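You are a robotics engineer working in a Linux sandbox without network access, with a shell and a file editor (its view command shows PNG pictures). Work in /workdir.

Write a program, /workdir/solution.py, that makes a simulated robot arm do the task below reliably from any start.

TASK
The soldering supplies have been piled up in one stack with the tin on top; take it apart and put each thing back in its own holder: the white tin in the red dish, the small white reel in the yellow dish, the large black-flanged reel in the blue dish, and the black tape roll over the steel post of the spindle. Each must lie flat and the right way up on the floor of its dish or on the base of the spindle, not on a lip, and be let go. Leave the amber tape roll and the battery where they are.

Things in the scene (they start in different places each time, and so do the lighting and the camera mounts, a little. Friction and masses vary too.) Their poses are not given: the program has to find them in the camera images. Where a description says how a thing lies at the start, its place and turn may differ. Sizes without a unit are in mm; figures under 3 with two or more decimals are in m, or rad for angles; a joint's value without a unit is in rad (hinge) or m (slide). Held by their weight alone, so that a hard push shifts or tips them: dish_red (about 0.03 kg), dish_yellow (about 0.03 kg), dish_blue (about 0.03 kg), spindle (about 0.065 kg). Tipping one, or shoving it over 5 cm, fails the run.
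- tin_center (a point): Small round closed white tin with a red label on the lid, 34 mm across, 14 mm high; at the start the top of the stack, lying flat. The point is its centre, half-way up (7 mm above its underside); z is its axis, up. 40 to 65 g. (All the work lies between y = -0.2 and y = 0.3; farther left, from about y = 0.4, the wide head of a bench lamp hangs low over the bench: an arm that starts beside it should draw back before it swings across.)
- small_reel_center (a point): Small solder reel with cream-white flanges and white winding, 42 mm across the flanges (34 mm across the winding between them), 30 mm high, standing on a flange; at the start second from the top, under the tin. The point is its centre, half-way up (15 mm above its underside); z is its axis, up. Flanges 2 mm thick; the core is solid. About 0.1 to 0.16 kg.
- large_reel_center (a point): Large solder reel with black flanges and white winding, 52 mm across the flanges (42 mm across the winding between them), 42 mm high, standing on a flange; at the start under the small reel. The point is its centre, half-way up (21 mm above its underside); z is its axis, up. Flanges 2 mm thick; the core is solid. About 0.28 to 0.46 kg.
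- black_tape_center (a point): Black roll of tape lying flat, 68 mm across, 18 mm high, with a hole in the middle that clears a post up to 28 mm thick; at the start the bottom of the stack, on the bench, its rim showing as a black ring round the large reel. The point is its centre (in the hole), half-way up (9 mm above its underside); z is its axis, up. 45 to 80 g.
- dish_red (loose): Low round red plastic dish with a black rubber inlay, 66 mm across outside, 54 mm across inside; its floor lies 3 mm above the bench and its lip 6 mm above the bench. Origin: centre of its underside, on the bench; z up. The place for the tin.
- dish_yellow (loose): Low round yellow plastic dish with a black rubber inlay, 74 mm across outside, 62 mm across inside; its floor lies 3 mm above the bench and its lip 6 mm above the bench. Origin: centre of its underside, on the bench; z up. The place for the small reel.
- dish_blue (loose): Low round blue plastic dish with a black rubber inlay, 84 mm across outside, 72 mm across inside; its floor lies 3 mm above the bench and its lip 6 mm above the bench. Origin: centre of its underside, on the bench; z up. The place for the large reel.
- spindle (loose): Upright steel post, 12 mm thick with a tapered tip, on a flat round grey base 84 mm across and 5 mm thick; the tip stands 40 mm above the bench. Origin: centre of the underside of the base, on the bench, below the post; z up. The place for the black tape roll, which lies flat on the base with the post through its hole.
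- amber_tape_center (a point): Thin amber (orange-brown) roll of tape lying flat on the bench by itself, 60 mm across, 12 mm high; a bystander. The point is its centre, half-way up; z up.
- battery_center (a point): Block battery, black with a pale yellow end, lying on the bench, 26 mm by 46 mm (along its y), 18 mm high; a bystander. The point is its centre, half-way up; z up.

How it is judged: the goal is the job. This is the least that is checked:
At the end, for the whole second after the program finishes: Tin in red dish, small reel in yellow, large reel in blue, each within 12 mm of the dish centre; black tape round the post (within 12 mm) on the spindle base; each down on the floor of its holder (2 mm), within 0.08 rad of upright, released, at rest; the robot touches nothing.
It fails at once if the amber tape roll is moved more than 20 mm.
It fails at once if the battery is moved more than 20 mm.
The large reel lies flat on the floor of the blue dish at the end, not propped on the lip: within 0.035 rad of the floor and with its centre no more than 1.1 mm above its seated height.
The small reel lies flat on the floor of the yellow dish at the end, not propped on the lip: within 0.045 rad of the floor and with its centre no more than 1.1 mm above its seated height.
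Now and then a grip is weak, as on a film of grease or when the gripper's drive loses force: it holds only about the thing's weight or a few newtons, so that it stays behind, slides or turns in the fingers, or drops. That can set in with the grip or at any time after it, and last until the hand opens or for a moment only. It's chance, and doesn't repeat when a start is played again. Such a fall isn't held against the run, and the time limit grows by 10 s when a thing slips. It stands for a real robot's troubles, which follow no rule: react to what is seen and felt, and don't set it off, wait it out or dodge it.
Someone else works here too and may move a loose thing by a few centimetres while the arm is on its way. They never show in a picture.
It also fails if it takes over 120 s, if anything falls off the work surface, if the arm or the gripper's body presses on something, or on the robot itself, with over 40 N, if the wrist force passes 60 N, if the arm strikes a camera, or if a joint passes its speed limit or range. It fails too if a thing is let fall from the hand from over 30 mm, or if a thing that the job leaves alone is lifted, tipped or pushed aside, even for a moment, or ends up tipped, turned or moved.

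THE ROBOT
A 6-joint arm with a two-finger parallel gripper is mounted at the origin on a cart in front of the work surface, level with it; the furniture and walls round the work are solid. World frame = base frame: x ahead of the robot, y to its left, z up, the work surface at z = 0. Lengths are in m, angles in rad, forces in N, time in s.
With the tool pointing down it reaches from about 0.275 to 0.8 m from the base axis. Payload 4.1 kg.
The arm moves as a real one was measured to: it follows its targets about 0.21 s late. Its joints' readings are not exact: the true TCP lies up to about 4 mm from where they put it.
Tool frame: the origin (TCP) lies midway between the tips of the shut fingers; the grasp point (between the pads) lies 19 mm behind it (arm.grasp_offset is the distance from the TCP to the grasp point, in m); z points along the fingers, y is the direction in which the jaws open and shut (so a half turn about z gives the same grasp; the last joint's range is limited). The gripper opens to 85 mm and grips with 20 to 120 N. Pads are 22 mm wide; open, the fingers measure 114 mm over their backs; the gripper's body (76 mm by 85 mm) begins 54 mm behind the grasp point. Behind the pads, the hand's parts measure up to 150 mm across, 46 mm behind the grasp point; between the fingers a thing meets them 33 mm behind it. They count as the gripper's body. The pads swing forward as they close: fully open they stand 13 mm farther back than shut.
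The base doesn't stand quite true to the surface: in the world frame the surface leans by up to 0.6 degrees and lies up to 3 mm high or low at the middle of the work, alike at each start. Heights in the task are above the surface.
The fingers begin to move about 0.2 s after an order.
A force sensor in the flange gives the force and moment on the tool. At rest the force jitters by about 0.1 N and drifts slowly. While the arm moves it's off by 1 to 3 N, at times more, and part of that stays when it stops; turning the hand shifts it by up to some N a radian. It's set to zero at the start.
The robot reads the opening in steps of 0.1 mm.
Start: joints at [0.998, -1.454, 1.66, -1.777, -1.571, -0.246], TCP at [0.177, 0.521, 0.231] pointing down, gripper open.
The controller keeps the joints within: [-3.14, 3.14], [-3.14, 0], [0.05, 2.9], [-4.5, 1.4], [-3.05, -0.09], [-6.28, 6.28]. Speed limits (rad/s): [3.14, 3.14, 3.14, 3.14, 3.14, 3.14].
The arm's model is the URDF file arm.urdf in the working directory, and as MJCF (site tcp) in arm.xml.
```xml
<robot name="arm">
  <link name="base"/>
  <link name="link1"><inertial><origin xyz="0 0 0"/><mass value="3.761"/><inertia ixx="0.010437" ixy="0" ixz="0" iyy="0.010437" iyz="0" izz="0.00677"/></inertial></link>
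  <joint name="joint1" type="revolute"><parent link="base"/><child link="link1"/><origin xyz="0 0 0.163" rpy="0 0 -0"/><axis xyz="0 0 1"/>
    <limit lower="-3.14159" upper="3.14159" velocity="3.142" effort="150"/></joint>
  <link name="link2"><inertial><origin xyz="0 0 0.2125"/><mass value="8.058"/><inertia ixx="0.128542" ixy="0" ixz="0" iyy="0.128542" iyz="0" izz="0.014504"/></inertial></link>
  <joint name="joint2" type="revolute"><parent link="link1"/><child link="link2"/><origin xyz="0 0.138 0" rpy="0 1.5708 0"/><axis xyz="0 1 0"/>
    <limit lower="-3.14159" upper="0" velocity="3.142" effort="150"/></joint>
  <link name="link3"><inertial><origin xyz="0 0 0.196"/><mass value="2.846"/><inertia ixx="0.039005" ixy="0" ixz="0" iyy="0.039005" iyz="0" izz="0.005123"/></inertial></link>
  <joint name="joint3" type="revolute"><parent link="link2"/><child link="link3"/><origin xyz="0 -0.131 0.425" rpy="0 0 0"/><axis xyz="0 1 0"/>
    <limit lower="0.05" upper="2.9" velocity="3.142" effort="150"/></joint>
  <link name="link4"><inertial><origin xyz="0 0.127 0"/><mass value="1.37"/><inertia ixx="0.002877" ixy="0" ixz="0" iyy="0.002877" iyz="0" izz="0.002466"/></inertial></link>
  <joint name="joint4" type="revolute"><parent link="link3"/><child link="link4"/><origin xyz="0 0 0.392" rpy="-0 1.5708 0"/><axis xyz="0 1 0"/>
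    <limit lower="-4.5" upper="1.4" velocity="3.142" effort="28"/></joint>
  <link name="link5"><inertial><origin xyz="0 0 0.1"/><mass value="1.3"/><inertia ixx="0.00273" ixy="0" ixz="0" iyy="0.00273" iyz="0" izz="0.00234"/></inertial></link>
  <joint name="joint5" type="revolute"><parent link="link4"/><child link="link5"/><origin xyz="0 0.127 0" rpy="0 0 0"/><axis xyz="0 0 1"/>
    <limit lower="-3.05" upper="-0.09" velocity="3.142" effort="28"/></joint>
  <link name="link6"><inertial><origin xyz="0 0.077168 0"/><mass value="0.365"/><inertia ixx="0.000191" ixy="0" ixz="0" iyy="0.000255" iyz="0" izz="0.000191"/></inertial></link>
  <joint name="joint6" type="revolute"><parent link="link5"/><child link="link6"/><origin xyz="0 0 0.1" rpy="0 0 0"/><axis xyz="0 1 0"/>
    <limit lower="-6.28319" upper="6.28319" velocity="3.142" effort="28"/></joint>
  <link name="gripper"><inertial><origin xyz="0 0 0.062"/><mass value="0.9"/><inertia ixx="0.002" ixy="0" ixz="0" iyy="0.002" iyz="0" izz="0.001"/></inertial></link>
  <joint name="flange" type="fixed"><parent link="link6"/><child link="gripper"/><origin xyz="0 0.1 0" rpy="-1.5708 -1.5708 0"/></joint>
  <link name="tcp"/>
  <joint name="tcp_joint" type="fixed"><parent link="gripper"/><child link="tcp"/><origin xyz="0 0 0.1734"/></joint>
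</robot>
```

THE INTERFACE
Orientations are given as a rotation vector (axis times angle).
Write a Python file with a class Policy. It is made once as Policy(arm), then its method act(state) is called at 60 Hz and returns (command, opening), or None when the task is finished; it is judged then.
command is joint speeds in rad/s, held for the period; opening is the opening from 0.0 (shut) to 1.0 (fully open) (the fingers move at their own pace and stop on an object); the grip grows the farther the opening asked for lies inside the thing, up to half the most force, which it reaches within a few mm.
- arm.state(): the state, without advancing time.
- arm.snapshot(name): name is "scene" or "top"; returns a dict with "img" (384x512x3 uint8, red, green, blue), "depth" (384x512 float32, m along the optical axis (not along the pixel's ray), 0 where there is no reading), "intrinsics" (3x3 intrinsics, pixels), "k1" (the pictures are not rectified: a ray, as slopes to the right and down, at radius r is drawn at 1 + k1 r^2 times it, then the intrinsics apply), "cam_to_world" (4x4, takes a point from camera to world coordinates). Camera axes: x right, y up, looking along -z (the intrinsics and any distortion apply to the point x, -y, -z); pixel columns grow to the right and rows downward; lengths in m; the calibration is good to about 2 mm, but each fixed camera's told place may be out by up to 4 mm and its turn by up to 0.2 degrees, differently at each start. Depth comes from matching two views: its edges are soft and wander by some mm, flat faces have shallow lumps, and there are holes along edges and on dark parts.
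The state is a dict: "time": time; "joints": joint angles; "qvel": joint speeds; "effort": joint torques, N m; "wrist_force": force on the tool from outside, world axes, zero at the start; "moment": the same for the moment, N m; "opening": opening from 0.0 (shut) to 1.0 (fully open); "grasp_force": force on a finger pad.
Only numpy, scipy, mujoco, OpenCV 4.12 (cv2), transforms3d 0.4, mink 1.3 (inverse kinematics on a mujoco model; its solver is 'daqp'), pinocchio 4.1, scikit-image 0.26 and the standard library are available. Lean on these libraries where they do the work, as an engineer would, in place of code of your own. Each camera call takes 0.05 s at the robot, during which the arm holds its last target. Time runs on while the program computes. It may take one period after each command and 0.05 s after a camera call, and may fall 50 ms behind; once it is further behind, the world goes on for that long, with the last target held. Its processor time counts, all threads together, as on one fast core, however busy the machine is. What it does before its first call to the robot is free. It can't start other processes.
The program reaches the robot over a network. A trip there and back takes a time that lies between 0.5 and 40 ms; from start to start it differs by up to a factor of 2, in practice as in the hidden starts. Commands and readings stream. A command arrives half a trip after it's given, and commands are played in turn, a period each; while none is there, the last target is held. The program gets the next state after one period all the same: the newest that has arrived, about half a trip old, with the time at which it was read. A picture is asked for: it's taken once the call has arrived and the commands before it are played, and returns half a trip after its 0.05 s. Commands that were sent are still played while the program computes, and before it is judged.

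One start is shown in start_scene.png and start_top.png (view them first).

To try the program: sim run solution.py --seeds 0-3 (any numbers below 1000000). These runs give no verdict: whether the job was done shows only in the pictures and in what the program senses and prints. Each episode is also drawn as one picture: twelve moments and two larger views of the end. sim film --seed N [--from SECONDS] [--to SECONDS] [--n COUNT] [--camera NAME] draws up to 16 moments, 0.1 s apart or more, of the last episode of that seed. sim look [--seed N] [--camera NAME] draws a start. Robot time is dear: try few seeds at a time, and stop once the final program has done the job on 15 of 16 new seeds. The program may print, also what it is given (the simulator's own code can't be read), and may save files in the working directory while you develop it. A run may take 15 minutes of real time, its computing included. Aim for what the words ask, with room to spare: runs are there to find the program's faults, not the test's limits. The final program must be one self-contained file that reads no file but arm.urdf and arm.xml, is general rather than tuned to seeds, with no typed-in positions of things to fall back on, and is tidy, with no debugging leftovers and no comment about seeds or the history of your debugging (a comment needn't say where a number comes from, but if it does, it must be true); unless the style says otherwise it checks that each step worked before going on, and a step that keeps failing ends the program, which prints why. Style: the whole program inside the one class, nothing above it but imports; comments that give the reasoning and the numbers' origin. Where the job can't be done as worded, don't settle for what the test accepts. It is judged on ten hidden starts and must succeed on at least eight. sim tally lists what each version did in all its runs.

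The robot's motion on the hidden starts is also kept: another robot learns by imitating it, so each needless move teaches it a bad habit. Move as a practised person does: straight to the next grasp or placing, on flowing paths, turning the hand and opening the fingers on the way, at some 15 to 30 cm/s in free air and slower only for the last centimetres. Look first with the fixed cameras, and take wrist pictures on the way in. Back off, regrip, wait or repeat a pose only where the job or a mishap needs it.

View /workdir/start_scene.png

View /workdir/start_top.png

```bash
cd /workdir; ls -la; cat arm.xml; sim --help; sim run --help; nproc
```

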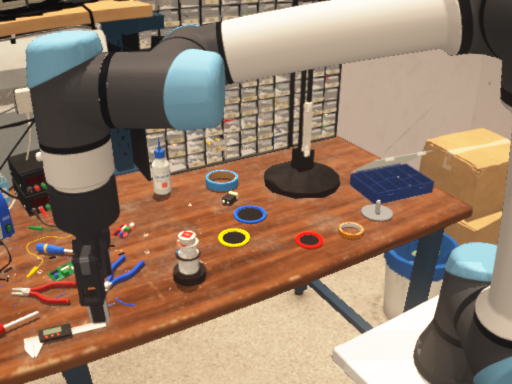

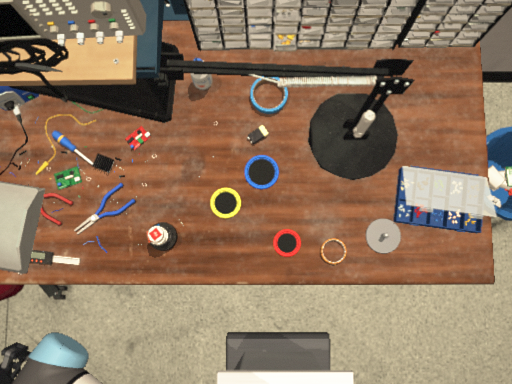

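```text
total 608
drwxr-xr-x  3 agent agent   4096 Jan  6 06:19 .
drwxr-xr-x 23 root  root    4096 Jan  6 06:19 ..
-rw-r--r--  1 agent agent   2853 Jan  1  1970 arm.urdf
-rw-r--r--  1 agent agent   1908 Jan  1  1970 arm.xml
drwxr-xr-x  2 agent agent   4096 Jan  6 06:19 pics
-rw-r--r--  1 agent agent 270582 Jan  1  1970 start_scene.png
-rw-r--r--  1 agent agent 326576 Jan  1  1970 start_top.png
<mujoco model="arm">
  <compiler angle="radian" eulerseq="XYZ"/>
  <worldbody>
    <body name="link1" pos="0 0 0.163" euler="0 0 -0">
      <joint name="joint1" axis="0 0 1" range="-3.14159 3.14159" armature="2.92"/>
      <inertial pos="0 0 0" mass="3.761" fullinertia="0.010437 0.010437 0.00677 0 0 0"/>
      <body name="link2" pos="0 0.138 0" euler="0 1.5708 0">
        <joint name="joint2" axis="0 1 0" range="-3.14159 0" armature="2.92"/>
        <inertial pos="0 0 0.2125" mass="8.058" fullinertia="0.128542 0.128542 0.014504 0 0 0"/>
        <body name="link3" pos="0 -0.131 0.425" euler="0 0 0">
          <joint name="joint3" axis="0 1 0" range="0.05 2.9" armature="2.59"/>
          <inertial pos="0 0 0.196" mass="2.846" fullinertia="0.039005 0.039005 0.005123 0 0 0"/>
          <body name="link4" pos="0 0 0.392" euler="-0 1.5708 0">
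            <joint name="joint4" axis="0 1 0" range="-4.5 1.4" armature="0.302"/>
            <inertial pos="0 0.127 0" mass="1.37" fullinertia="0.002877 0.002877 0.002466 0 0 0"/>
            <body name="link5" pos="0 0.127 0" euler="0 0 0">
              <joint name="joint5" axis="0 0 1" range="-3.05 -0.09" armature="0.297"/>
              <inertial pos="0 0 0.1" mass="1.3" fullinertia="0.00273 0.00273 0.00234 0 0 0"/>
              <body name="link6" pos="0 0 0.1" euler="0 0 0">
                <joint name="joint6" axis="0 1 0" range="-6.28319 6.28319" armature="0.292"/>
                <inertial pos="0 0.077168 0" mass="0.365" fullinertia="0.000191 0.000255 0.000191 0 0 0"/>
                <body name="gripper" pos="0 0.1 0" euler="-1.5708 -1.5708 0">
                  <inertial pos="0 0 0.062" mass="0.9" diaginertia="0.002 0.002 0.001"/>
                  <site name="tcp" pos="0 0 0.1734"/>
                </body>
              </body>
            </body>
          </body>
        </body>
      </body>
    </body>
  </worldbody>
</mujoco>usage: sim [-h] {run,look,film,tally} ...

positional arguments:
  {run,look,film,tally}

options:
  -h, --help            show this help message and exit
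usage: sim run [-h] [--seeds SEEDS] [--film] program

positional arguments:
  program

options:
  -h, --help     show this help message and exit
  --seeds SEEDS
  --film
4
```

```bash
cd /workdir; mkdir -p data; cat > probe.py <<'E'
import numpy as np, pickle, os
class Policy:
    def __init__(s, arm):
        s.arm=arm
    def act(s, st):
        d={'st':st}
        for n in ('top','scene'):
            d[n]=[s.arm.snapshot(n) for _ in range(2)]
        k=len(os.listdir('data'))
        tag='%.4f_%.4f'%tuple(st['joints'][:2])
        pickle.dump(d,open('data/p_%s.pkl'%tag,'wb'))
        print(tag,st, s.arm.grasp_offset,[a for a in dir(s.arm) if a[0]!='_'])
        for n in ('top','scene'):
            print({k:v for k,v in d[n][0].items() if k not in('img','depth')})
        return None
E
time sim run probe.py --seeds 0-7; ls pics data; sim look --help; sim film --help
```

```text
seed 0: ran (1.57 s)
  peaks (forces smoothed over 0.04 s; joint_speed as a share of its limit): {'wrist_N': 0.02, 'joint_speed': 0.0}
  printed:
    0.9979_-1.4535 {'time': 0.0, 'joints': array([ 0.997896, -1.4535  ,  1.660008, -1.777296, -1.5708  , -0.246108]), 'qvel': array([ 8.06428854e-04, -3.17942790e-04, -1.02198486e-03, -7.83969160e-04,
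           -5.13191288e-04, -1.95314935e-06]), 'effort': array([ 1.34599528e-01, -2.78567622e+01, -2.27194116e+01, -2.53526255e+00,
            1.15220347e-02,  3.44277716e-03]), 'wrist_force': array([0., 0., 0.]), 'moment': array([-2.96223688e-05, -4.16796192e-04,  2.52124351e-04]), 'grasp_force': 0.0, 'opening': 0.9998360655737705} 0.0187 ['Unreachable', 'grasp_offset', 'snapshot', 'state']
    {'intrinsics': array([[573.63607283,   0.        , 252.2533805 ],
           [  0.        , 573.63607283, 186.71506938],
           [  0.        ,   0.        ,   1.        ]]), 'k1': -0.034089643691835196, 'cam_to_world': array([[ 0.00402826,  0.98807809, -0.15390079,  0.37691736],
           [-0.99996314,  0.00514705,  0.00687184,  0.08603553],
           [ 0.00758205,  0.15386744,  0.98806241,  1.38307209],
           [ 0.        ,  0.        ,  0.        ,  1.        ]])}
    {'intrinsics': array([[496.67986639,   0.        , 253.45272019],
           [  0.        , 496.67986639, 191.5999765 ],
           [  0.        ,   0.        ,   1.        ]]), 'k1': -0.21135114801266908, 'cam_to_world': array([[-0.5426375 ,  0.3776357 , -0.75029049, -0.32777086],
           [-0.83966499, -0.26782397,  0.47247543,  0.59677987],
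           [-0.02252219,  0.88637554,  0.4624188 ,  0.62003582],
           [ 0.        ,  0.        ,  0.        ,  1.        ]])}
seed 1: ran (1.62 s)
  peaks (forces smoothed over 0.04 s; joint_speed as a share of its limit): {'wrist_N': 0.02, 'joint_speed': 0.0}
  printed:
    0.9979_-1.4535 {'time': 0.0, 'joints': array([ 0.997896, -1.4535  ,  1.659996, -1.777308, -1.5708  , -0.246096]), 'qvel': array([-0.00023369,  0.00041527, -0.00080015, -0.00022058,  0.00238112,
            0.00131043]), 'effort': array([ 1.36481547e-01, -2.78681428e+01, -2.27151162e+01, -2.53397369e+00,
            2.11123824e-02,  8.05320790e-03]), 'wrist_force': array([0., 0., 0.]), 'moment': array([0.0048309 , 0.00322042, 0.00182034]), 'grasp_force': 0.0, 'opening': 0.9998360655737705} 0.0187 ['Unreachable', 'grasp_offset', 'snapshot', 'state']
    {'intrinsics': array([[573.63607283,   0.        , 252.2533805 ],
           [  0.        , 573.63607283, 186.71506938],
           [  0.        ,   0.        ,   1.        ]]), 'k1': -0.034089643691835196, 'cam_to_world': array([[-0.01927497,  0.99140844, -0.12937458,  0.37917775],
           [-0.99975627, -0.01771865,  0.01316993,  0.07457482],
           [ 0.01076443,  0.1295969 ,  0.99150833,  1.38024531],
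           [ 0.        ,  0.        ,  0.        ,  1.        ]])}
    {'intrinsics': array([[496.67986639,   0.        , 253.45272019],
           [  0.        , 496.67986639, 191.5999765 ],
           [  0.        ,   0.        ,   1.        ]]), 'k1': -0.21135114801266908, 'cam_to_world': array([[-0.51346167,  0.3960886 , -0.76122988, -0.3124819 ],
           [-0.85811053, -0.2389169 ,  0.45449425,  0.61460468],
           [-0.00185069,  0.88658476,  0.46256247,  0.62458277],
           [ 0.        ,  0.        ,  0.        ,  1.        ]])}
seed 2: ran (1.57 s)
  peaks (forces smoothed over 0.04 s; joint_speed as a share of its limit): {'wrist_N': 0.02, 'joint_speed': 0.0}
  printed:
    0.9979_-1.4535 {'time': 0.0, 'joints': array([ 0.997908, -1.4535  ,  1.660008, -1.777296, -1.5708  , -0.246096]), 'qvel': array([-0.00042125, -0.00052381,  0.00144073,  0.0003847 ,  0.00165232,
           -0.00110792]), 'effort': array([ 1.34630706e-01, -2.78757929e+01, -2.27197508e+01, -2.53543557e+00,
            1.23095309e-02, -6.28032805e-03]), 'wrist_force': array([0., 0., 0.]), 'moment': array([-7.41598707e-05,  7.01824934e-04,  5.29241587e-04]), 'grasp_force': 0.0, 'opening': 0.9998360655737705} 0.0187 ['Unreachable', 'grasp_offset', 'snapshot', 'state']
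    {'intrinsics': array([[573.63607283,   0.        , 252.2533805 ],
           [  0.        , 573.63607283, 186.71506938],
           [  0.        ,   0.        ,   1.        ]]), 'k1': -0.034089643691835196, 'cam_to_world': array([[-2.88396396e-02,  9.88433712e-01, -1.48886102e-01,
             3.63597734e-01],
           [-9.99583093e-01, -2.87241511e-02,  2.92637686e-03,
             6.81476645e-02],
           [-1.38409734e-03,  1.48908426e-01,  9.88850021e-01,
             1.40685664e+00],
           [ 0.00000000e+00,  0.00000000e+00,  0.00000000e+00,
             1.00000000e+00]])}
    {'intrinsics': array([[496.67986639,   0.        , 253.45272019],
           [  0.        , 496.67986639, 191.5999765 ],
           [  0.        ,   0.        ,   1.        ]]), 'k1': -0.21135114801266908, 'cam_to_world': array([[-0.52120533,  0.40072785, -0.75349996, -0.3318341 ],
           [-0.85341856, -0.23990176,  0.46273524,  0.59492441],
           [ 0.00466493,  0.88423093,  0.46702666,  0.63060591],
           [ 0.        ,  0.        ,  0.        ,  1.        ]])}
seed 3: ran (1.62 s)
  peaks (forces smoothed over 0.04 s; joint_speed as a share of its limit): {'wrist_N': 0.02, 'joint_speed': 0.0}
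  printed:
    0.9979_-1.4535 {'time': 0.0, 'joints': array([ 0.997908, -1.4535  ,  1.659996, -1.777296, -1.570788, -0.246096]), 'qvel': array([-0.00066895,  0.00090163,  0.00064885,  0.0006841 ,  0.00044381,
           -0.00075471]), 'effort': array([ 1.27366880e-01, -2.78886459e+01, -2.27217060e+01, -2.52569886e+00,
            1.64049405e-02, -1.27331214e-03]), 'wrist_force': array([0., 0., 0.]), 'moment': array([-0.0038031 ,  0.00059567,  0.0028992 ]), 'grasp_force': 0.0, 'opening': 0.9998360655737705} 0.0187 ['Unreachable', 'grasp_offset', 'snapshot', 'state']
    {'intrinsics': array([[573.63607283,   0.        , 252.2533805 ],
           [  0.        , 573.63607283, 186.71506938],
           [  0.        ,   0.        ,   1.        ]]), 'k1': -0.034089643691835196, 'cam_to_world': array([[-1.24753881e-02,  9.90531060e-01, -1.36720827e-01,
             3.79097924e-01],
           [-9.99922153e-01, -1.23893087e-02,  1.48054872e-03,
             6.75725169e-02],
           [-2.27347029e-04,  1.36728654e-01,  9.90608512e-01,
             1.40225584e+00],
           [ 0.00000000e+00,  0.00000000e+00,  0.00000000e+00,
             1.00000000e+00]])}
    {'intrinsics': array([[496.67986639,   0.        , 253.45272019],
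           [  0.        , 496.67986639, 191.5999765 ],
           [  0.        ,   0.        ,   1.        ]]), 'k1': -0.21135114801266908, 'cam_to_world': array([[-0.50340619,  0.41046976, -0.76032676, -0.3229471 ],
           [-0.86370944, -0.21435112,  0.4561355 ,  0.6061706 ],
           [ 0.02425293,  0.88632284,  0.46243229,  0.63469861],
           [ 0.        ,  0.        ,  0.        ,  1.        ]])}
seed 4: ran (1.62 s)
  peaks (forces smoothed over 0.04 s; joint_speed as a share of its limit): {'wrist_N': 0.02, 'joint_speed': 0.0}
  printed:
    0.9979_-1.4535 {'time': 0.0, 'joints': array([ 0.997896, -1.4535  ,  1.659996, -1.777296, -1.5708  , -0.246096]), 'qvel': array([-1.10090830e-04,  5.06291849e-04,  5.64326607e-05, -8.29358437e-04,
            4.67342778e-05,  3.55828789e-04]), 'effort': array([ 1.33117163e-01, -2.78825267e+01, -2.27217449e+01, -2.53199390e+00,
            4.54801486e-03, -4.77793715e-03]), 'wrist_force': array([0., 0., 0.]), 'moment': array([ 0.00067464, -0.0012618 ,  0.00590462]), 'grasp_force': 0.0, 'opening': 0.9998360655737705} 0.0187 ['Unreachable', 'grasp_offset', 'snapshot', 'state']
    {'intrinsics': array([[573.63607283,   0.        , 252.2533805 ],
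           [  0.        , 573.63607283, 186.71506938],
           [  0.        ,   0.        ,   1.        ]]), 'k1': -0.034089643691835196, 'cam_to_world': array([[-0.03137879,  0.98730782, -0.15568765,  0.38096702],
           [-0.99946223, -0.02951083,  0.01429559,  0.07305858],
           [ 0.00951968,  0.15605251,  0.98770289,  1.37773179],
           [ 0.        ,  0.        ,  0.        ,  1.        ]])}
    {'intrinsics': array([[496.67986639,   0.        , 253.45272019],
           [  0.        , 496.67986639, 191.5999765 ],
           [  0.        ,   0.        ,   1.        ]]), 'k1': -0.21135114801266908, 'cam_to_world': array([[-0.52555986,  0.4086729 , -0.74617243, -0.31628132],
           [-0.850713  , -0.2435655 ,  0.46579312,  0.617638  ],
           [ 0.00861516,  0.87958076,  0.4756716 ,  0.64441851],
           [ 0.        ,  0.        ,  0.        ,  1.        ]])}
seed 5: ran (1.58 s)
  peaks (forces smoothed over 0.04 s; joint_speed as a share of its limit): {'wrist_N': 0.02, 'joint_speed': 0.0}
  printed:
    0.9979_-1.4535 {'time': 0.0, 'joints': array([ 0.997908, -1.4535  ,  1.659996, -1.777308, -1.5708  , -0.246108]), 'qvel': array([ 4.63001309e-04,  1.73750780e-03, -2.49034165e-04, -1.50043307e-03,
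            1.20450805e-03, -2.56019163e-05]), 'effort': array([ 1.33975617e-01, -2.78984330e+01, -2.27304376e+01, -2.52799379e+00,
            2.21868261e-03,  4.01177026e-03]), 'wrist_force': array([0., 0., 0.]), 'moment': array([-0.00568255, -0.00199862, -0.0004848 ]), 'grasp_force': 0.0, 'opening': 0.9998360655737705} 0.0187 ['Unreachable', 'grasp_offset', 'snapshot', 'state']
    {'intrinsics': array([[573.63607283,   0.        , 252.2533805 ],
           [  0.        , 573.63607283, 186.71506938],
           [  0.        ,   0.        ,   1.        ]]), 'k1': -0.034089643691835196, 'cam_to_world': array([[-0.01837586,  0.98680525, -0.16086553,  0.35464898],
           [-0.99981132, -0.01712272,  0.00917293,  0.07376097],
           [ 0.00629744,  0.16100374,  0.98693371,  1.40705173],
           [ 0.        ,  0.        ,  0.        ,  1.        ]])}
    {'intrinsics': array([[496.67986639,   0.        , 253.45272019],
           [  0.        , 496.67986639, 191.5999765 ],
           [  0.        ,   0.        ,   1.        ]]), 'k1': -0.21135114801266908, 'cam_to_world': array([[-0.51844101,  0.37006678, -0.77088877, -0.32183006],
           [-0.85506412, -0.23403059,  0.46270405,  0.62318619],
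           [-0.00918015,  0.89904408,  0.43776188,  0.62201713],
           [ 0.        ,  0.        ,  0.        ,  1.        ]])}
seed 6: ran (1.57 s)
  peaks (forces smoothed over 0.04 s; joint_speed as a share of its limit): {'wrist_N': 0.02, 'joint_speed': 0.0}
  printed:
    0.9979_-1.4535 {'time': 0.0, 'joints': array([ 0.997896, -1.4535  ,  1.659996, -1.777296, -1.5708  , -0.246096]), 'qvel': array([-0.00075881,  0.00144691,  0.00059506, -0.00094812,  0.00025909,
            0.00046804]), 'effort': array([ 1.30418449e-01, -2.78834427e+01, -2.27203250e+01, -2.52386082e+00,
            2.06154158e-02,  3.85206113e-03]), 'wrist_force': array([0., 0., 0.]), 'moment': array([ 0.00070286, -0.00380285,  0.00262221]), 'grasp_force': 0.0, 'opening': 0.9998360655737705} 0.0187 ['Unreachable', 'grasp_offset', 'snapshot', 'state']
    {'intrinsics': array([[573.63607283,   0.        , 252.2533805 ],
           [  0.        , 573.63607283, 186.71506938],
           [  0.        ,   0.        ,   1.        ]]), 'k1': -0.034089643691835196, 'cam_to_world': array([[ 2.29243778e-02,  9.89070867e-01, -1.45647842e-01,
             3.63315140e-01],
           [-9.99733062e-01,  2.30989748e-02, -4.92526724e-04,
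             5.45355982e-02],
           [ 2.87717198e-03,  1.45620253e-01,  9.89336375e-01,
             1.40665313e+00],
           [ 0.00000000e+00,  0.00000000e+00,  0.00000000e+00,
             1.00000000e+00]])}
    {'intrinsics': array([[496.67986639,   0.        , 253.45272019],
           [  0.        , 496.67986639, 191.5999765 ],
           [  0.        ,   0.        ,   1.        ]]), 'k1': -0.21135114801266908, 'cam_to_world': array([[-0.5358113 ,  0.3818989 , -0.75303352, -0.31061017],
           [-0.8441673 , -0.26022197,  0.46868551,  0.62310369],
           [-0.01696538,  0.88681326,  0.46181643,  0.64559409],
           [ 0.        ,  0.        ,  0.        ,  1.        ]])}
seed 7: ran (1.57 s)
  peaks (forces smoothed over 0.04 s; joint_speed as a share of its limit): {'wrist_N': 0.02, 'joint_speed': 0.0}
  printed:
    0.9979_-1.4535 {'time': 0.0, 'joints': array([ 0.997896, -1.4535  ,  1.659996, -1.777308, -1.5708  , -0.246108]), 'qvel': array([-5.45484038e-04,  2.06940727e-04,  5.63722461e-04, -2.25243270e-05,
            1.98812434e-03, -8.71375824e-04]), 'effort': array([ 1.32891810e-01, -2.78736578e+01, -2.27273594e+01, -2.51558411e+00,
            5.65952598e-03, -1.20981705e-02]), 'wrist_force': array([0., 0., 0.]), 'moment': array([ 0.00448138, -0.00156202, -0.00413767]), 'grasp_force': 0.0, 'opening': 0.9998360655737705} 0.0187 ['Unreachable', 'grasp_offset', 'snapshot', 'state']
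    {'intrinsics': array([[573.63607283,   0.        , 252.2533805 ],
           [  0.        , 573.63607283, 186.71506938],
           [  0.        ,   0.        ,   1.        ]]), 'k1': -0.034089643691835196, 'cam_to_world': array([[-0.01663953,  0.99070912, -0.13497616,  0.38101469],
           [-0.9993955 , -0.01235826,  0.03249489,  0.08453721],
           [ 0.03052491,  0.13543527,  0.99031587,  1.37640264],
           [ 0.        ,  0.        ,  0.        ,  1.        ]])}
    {'intrinsics': array([[496.67986639,   0.        , 253.45272019],
           [  0.        , 496.67986639, 191.5999765 ],
           [  0.        ,   0.        ,   1.        ]]), 'k1': -0.21135114801266908, 'cam_to_world': array([[-0.52145829,  0.36509309, -0.77122519, -0.34115927],
           [-0.85322142, -0.23339823,  0.4664102 ,  0.60178732],
           [-0.00971945,  0.90123931,  0.43321269,  0.61817146],
           [ 0.        ,  0.        ,  0.        ,  1.        ]])}
8 run
data:
p_0.9979_-1.4535.pkl

pics:
usage: sim look [-h] [--seed SEED] [--camera CAMERA]

options:
  -h, --help       show this help message and exit
  --seed SEED
  --camera CAMERA
usage: sim film [-h] [--seed SEED] [--from START] [--to STOP] [--n N]
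                [--camera CAMERA]

options:
  -h, --help       show this help message and exit
  --seed SEED
  --from START
  --to STOP
  --n N
  --camera CAMERA

real	0m21.709s
user	0m0.022s
sys	0m0.009s
```

```bash
cd /workdir; rm data/*; cat > probe.py <<'E'
import numpy as np, pickle, os
class Policy:
    def __init__(s, arm):
        s.arm=arm
    def act(s, st):
        d={'st':st}
        for n in ('top','scene'):
            d[n]=[s.arm.snapshot(n) for _ in range(2)]
        tag='%.5f'%d['top'][0]['cam_to_world'][0,3]
        pickle.dump(d,open('data/p_%s.pkl'%tag,'wb'))
        print('TAG',tag)
        return None
E
sim run probe.py --seeds 0-11 | grep -E "^seed|TAG" | paste - - | awk '{sub(":","",$2); system("mv data/p_"$NF".pkl data/s"$2".pkl")}'; ls data
cat > v.py <<'E'
import pickle,cv2,numpy as np
D=[pickle.load(open(f'data/s{i}.pkl','rb')) for i in range(12)]
t=[d['top'][0]['img'][70:300,90:450] for d in D]
cv2.imwrite('a.png',cv2.resize(np.vstack([np.hstack(t[i:i+3]) for i in range(0,12,3)])[...,::-1],None,fx=1.5,fy=1.5,interpolation=cv2.INTER_CUBIC))
t=[d['scene'][0]['img'][130:340,90:450] for d in D]
cv2.imwrite('b.png',cv2.resize(np.vstack([np.hstack(t[i:i+3]) for i in range(0,12,3)])[...,::-1],None,fx=1.5,fy=1.5,interpolation=cv2.INTER_CUBIC))
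E
python3 v.py; python3 -c "import matplotlib"
```

View /workdir/a.png

View /workdir/b.png

```text
s0.pkl
s1.pkl
s10.pkl
s11.pkl
s2.pkl
s3.pkl
s4.pkl
s5.pkl
s6.pkl
s7.pkl
s8.pkl
s9.pkl
Traceback (most recent call last):
  File "<string>", line 1, in <module>
    import matplotlib
ModuleNotFoundError: No module named 'matplotlib'
```

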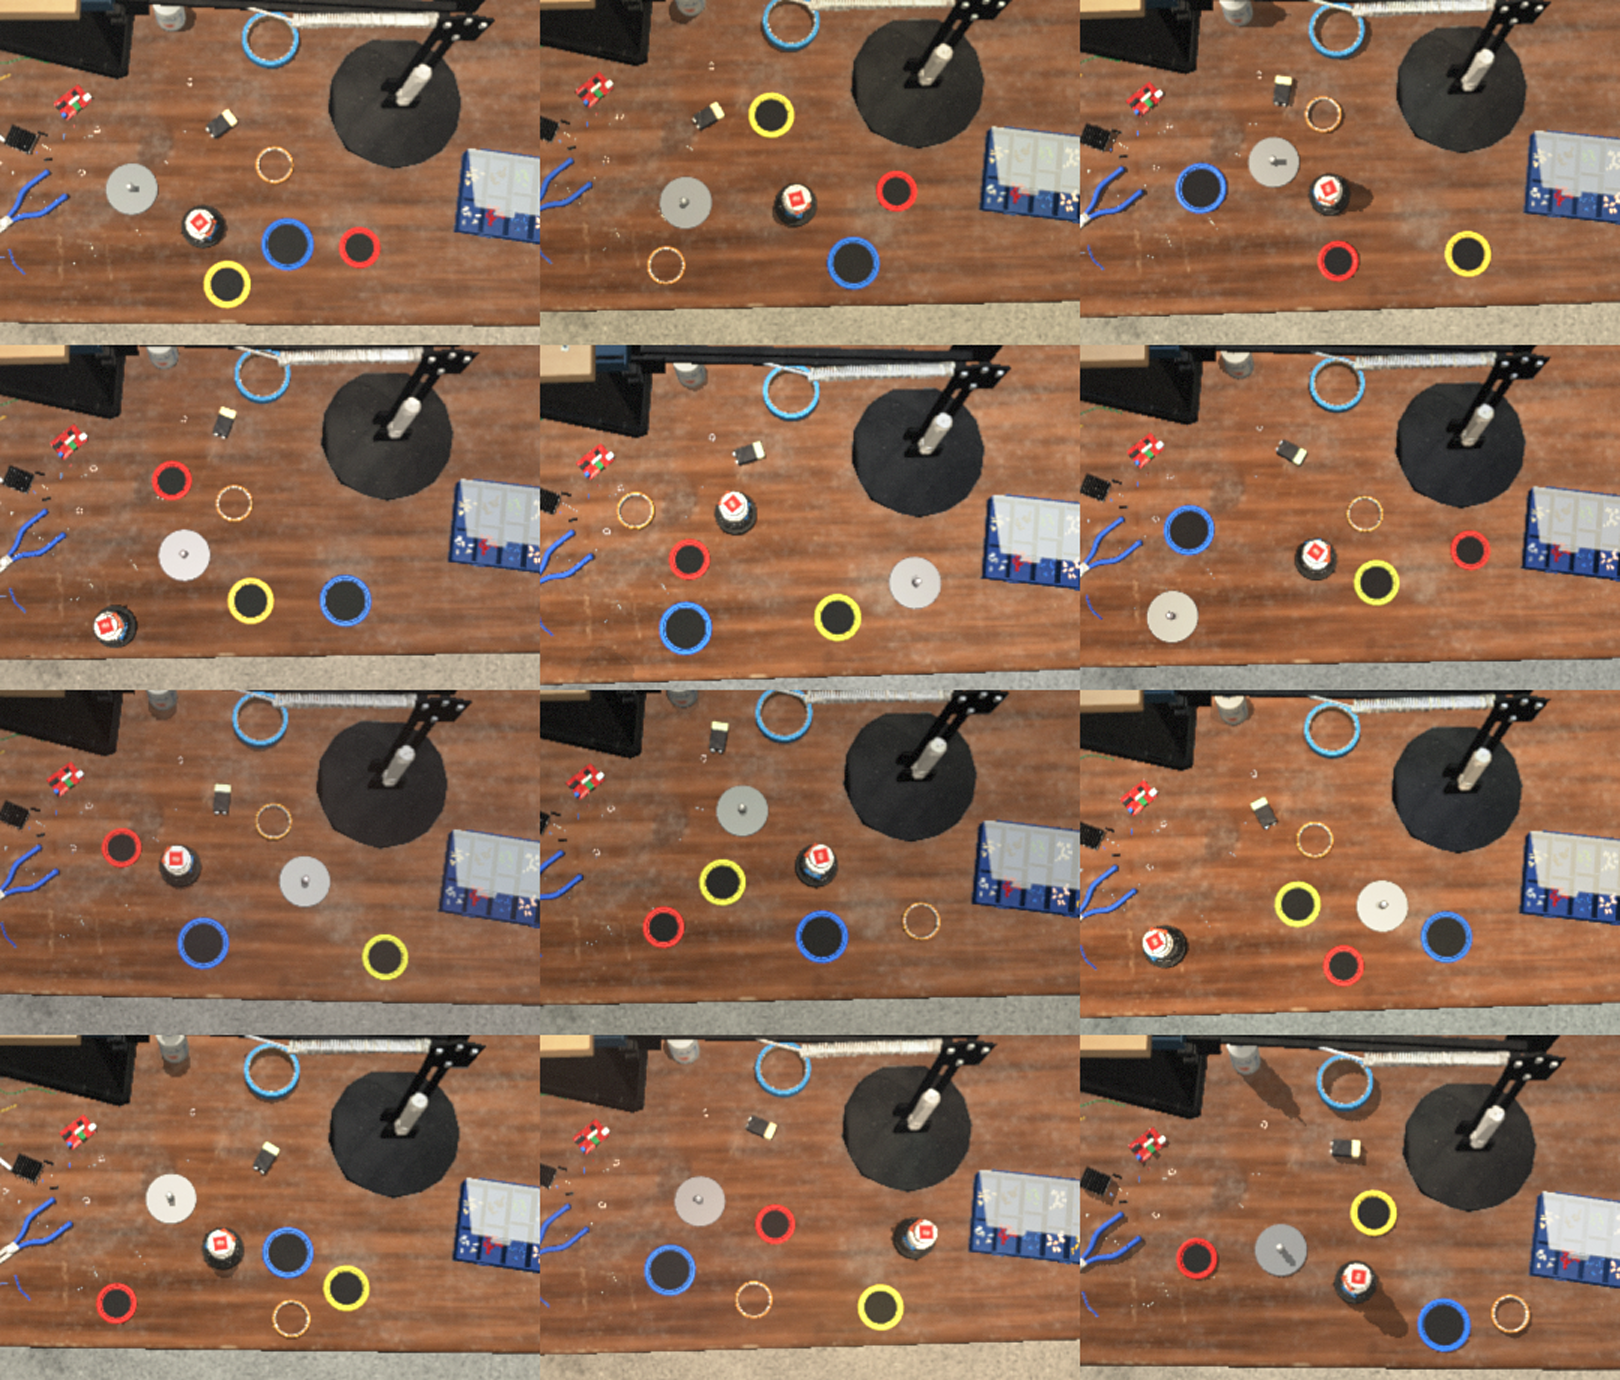

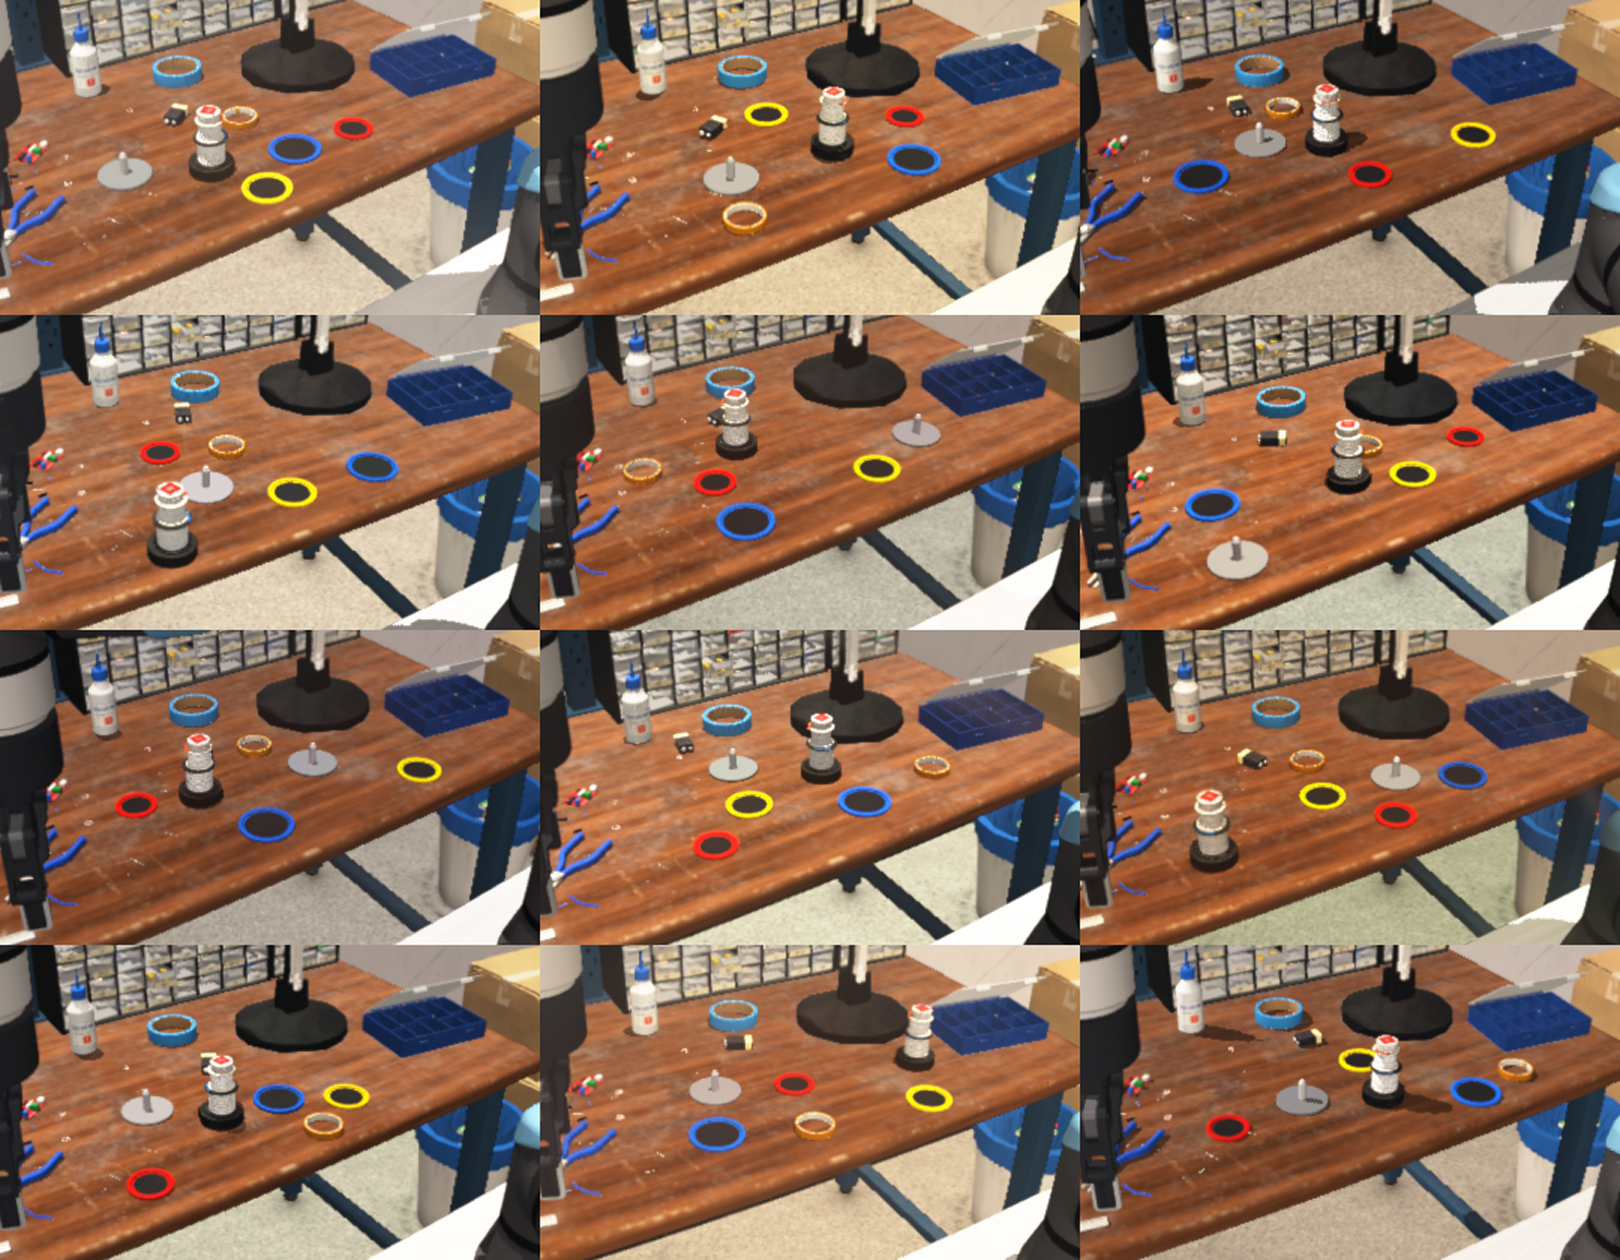

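```bash
cd /workdir; cat > u.py <<'E'
import pickle,cv2,numpy as np
np.set_printoptions(precision=4,suppress=True,linewidth=160)
def load(i): return pickle.load(open(f'data/s{i}.pkl','rb'))
def rays(s):
    K=s['intrinsics'];v,u=np.mgrid[:384,:512]
    p=cv2.undistortPointsIter(np.stack([u,v],-1).reshape(-1,1,2).astype(float),K,np.array([s['k1'],0,0,0]),None,None,(3,30,1e-9)).reshape(384,512,2)
    return np.dstack([p[...,0],-p[...,1],-np.ones((384,512))])
def cloud(s):
    T=s['cam_to_world'];P=(rays(s)*s['depth'][...,None])@T[:3,:3].T+T[:3,3];P[s['depth']==0]=np.nan;return P
def proj(s,P):
    T=s['cam_to_world'];c=(np.asarray(P)-T[:3,3])@T[:3,:3];x=c[...,0]/-c[...,2];y=c[...,1]/c[...,2];f=1+s['k1']*(x*x+y*y);K=s['intrinsics']
    return np.stack([K[0,0]*x*f+K[0,2],K[1,1]*y*f+K[1,2]],-1)
E
cat > v.py <<'E'
from u import *
rows=[]
for i in range(12):
    d=load(i);row=[]
    for n in('top','scene'):
        s=d[n][0];P=cloud(s)
        m=(P[...,0]>.38)&(P[...,0]<.72)&(P[...,1]>-.2)&(P[...,1]<.32)
        Q=P[m&(abs(P[...,2])<.015)]
        for _ in range(4):
            A=np.c_[Q[:,0]-.52,Q[:,1]-.05,np.ones(len(Q))];c=np.linalg.lstsq(A,Q[:,2],rcond=None)[0];r=Q[:,2]-A@c;sd=r.std();Q=Q[abs(r)<2.5*sd]
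        dd=(d[n][1]['depth']-s['depth'])[m&(d[n][1]['depth']>0)]
        if n=='top':
            k=m&(P[...,2]>.085)&(P[...,2]<.115)&(P[...,0]<.64);st=np.median(P[k],0)
        print(i,n,c,round(sd,4),round(dd.std(),4),st)
        u,v=proj(s,[st[0],st[1],.05]).astype(int)
        row.append(cv2.resize(s['img'][v-36:v+36,u-36:u+36,::-1],None,fx=5,fy=5,interpolation=0))
        h=P[v-36:v+36,u-36:u+36,2];im=cv2.applyColorMap(np.clip(np.nan_to_num(h+.01)/.125*255,0,255).astype('u1'),cv2.COLORMAP_TURBO);im[np.isnan(h)]=0
        row.append(cv2.resize(im,None,fx=5,fy=5,interpolation=0))
    rows.append(np.hstack(row))
cv2.imwrite('a.png',np.vstack([rows[i] for i in(0,3,7,11)]))
E
python3 v.py
```

View /workdir/a.png

```text
0 top [ 0.005  -0.0024 -0.005 ] 0.0041 0.0051 [0.5082 0.1448 0.0931]
0 scene [ 0.0027 -0.0024  0.0002] 0.0034 0.0073 [0.5082 0.1448 0.0931]
1 top [-0.0002 -0.0019 -0.0034] 0.004 0.0052 [0.5093 0.0449 0.0951]
1 scene [-0.0004 -0.0016 -0.0063] 0.0031 0.0069 [0.5093 0.0449 0.0951]
2 top [ 0.0012 -0.0031  0.0057] 0.0039 0.0056 [0.5404 0.0564 0.1003]
2 scene [ 0.0096 -0.0071 -0.0049] 0.0031 0.0057 [0.5404 0.0564 0.1003]
3 top [ 0.002  -0.0087  0.0063] 0.0038 0.0056 [0.3967 0.2698 0.1024]
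3 scene [ 0.0051 -0.0056  0.0028] 0.003 0.0071 [0.3967 0.2698 0.1024]
4 top [ 0.0041 -0.0071  0.0037] 0.0039 0.0053 [0.6049 0.1242 0.1008]
4 scene [ 0.0048 -0.0069  0.0034] 0.0028 0.006 [0.6049 0.1242 0.1008]
5 top [-0.0008 -0.0036 -0.0055] 0.0041 0.0053 [0.5192 0.0723 0.095 ]
5 scene [-0.0012 -0.0067  0.0015] 0.0029 0.0064 [0.5192 0.0723 0.095 ]
6 top [ 0.0008 -0.0098 -0.0014] 0.0041 0.0056 [0.5657 0.1549 0.0972]
6 scene [ 0.0076 -0.0099  0.0037] 0.0029 0.0072 [0.5657 0.1549 0.0972]
7 top [ 0.002  -0.0062  0.0036] 0.0039 0.0053 [ 0.5643 -0.0113  0.0992]
7 scene [ 0.0019 -0.0089  0.0013] 0.0029 0.0067 [ 0.5643 -0.0113  0.0992]
8 top [ 0.0039 -0.0098  0.0067] 0.0038 0.0052 [0.4629 0.3076 0.1027]
8 scene [ 0.0073 -0.0075  0.0043] 0.0033 0.0075 [0.4629 0.3076 0.1027]
9 top [ 0.0024 -0.0088  0.0032] 0.0041 0.0054 [0.5182 0.1133 0.0989]
9 scene [ 0.0028 -0.0052  0.0003] 0.0033 0.0077 [0.5182 0.1133 0.0989]
10 top [ 0.0061 -0.0019  0.0011] 0.0042 0.0058 [ 0.5202 -0.1684  0.0977]
10 scene [ 0.0004 -0.004  -0.0004] 0.0034 0.0062 [ 0.5202 -0.1684  0.0977]
11 top [-0.0005 -0.0044 -0.0043] 0.0041 0.0054 [0.4779 0.0173 0.0962]
11 scene [ 0.0096 -0.0088 -0.002 ] 0.003 0.0068 [0.4779 0.0173 0.0962]
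```

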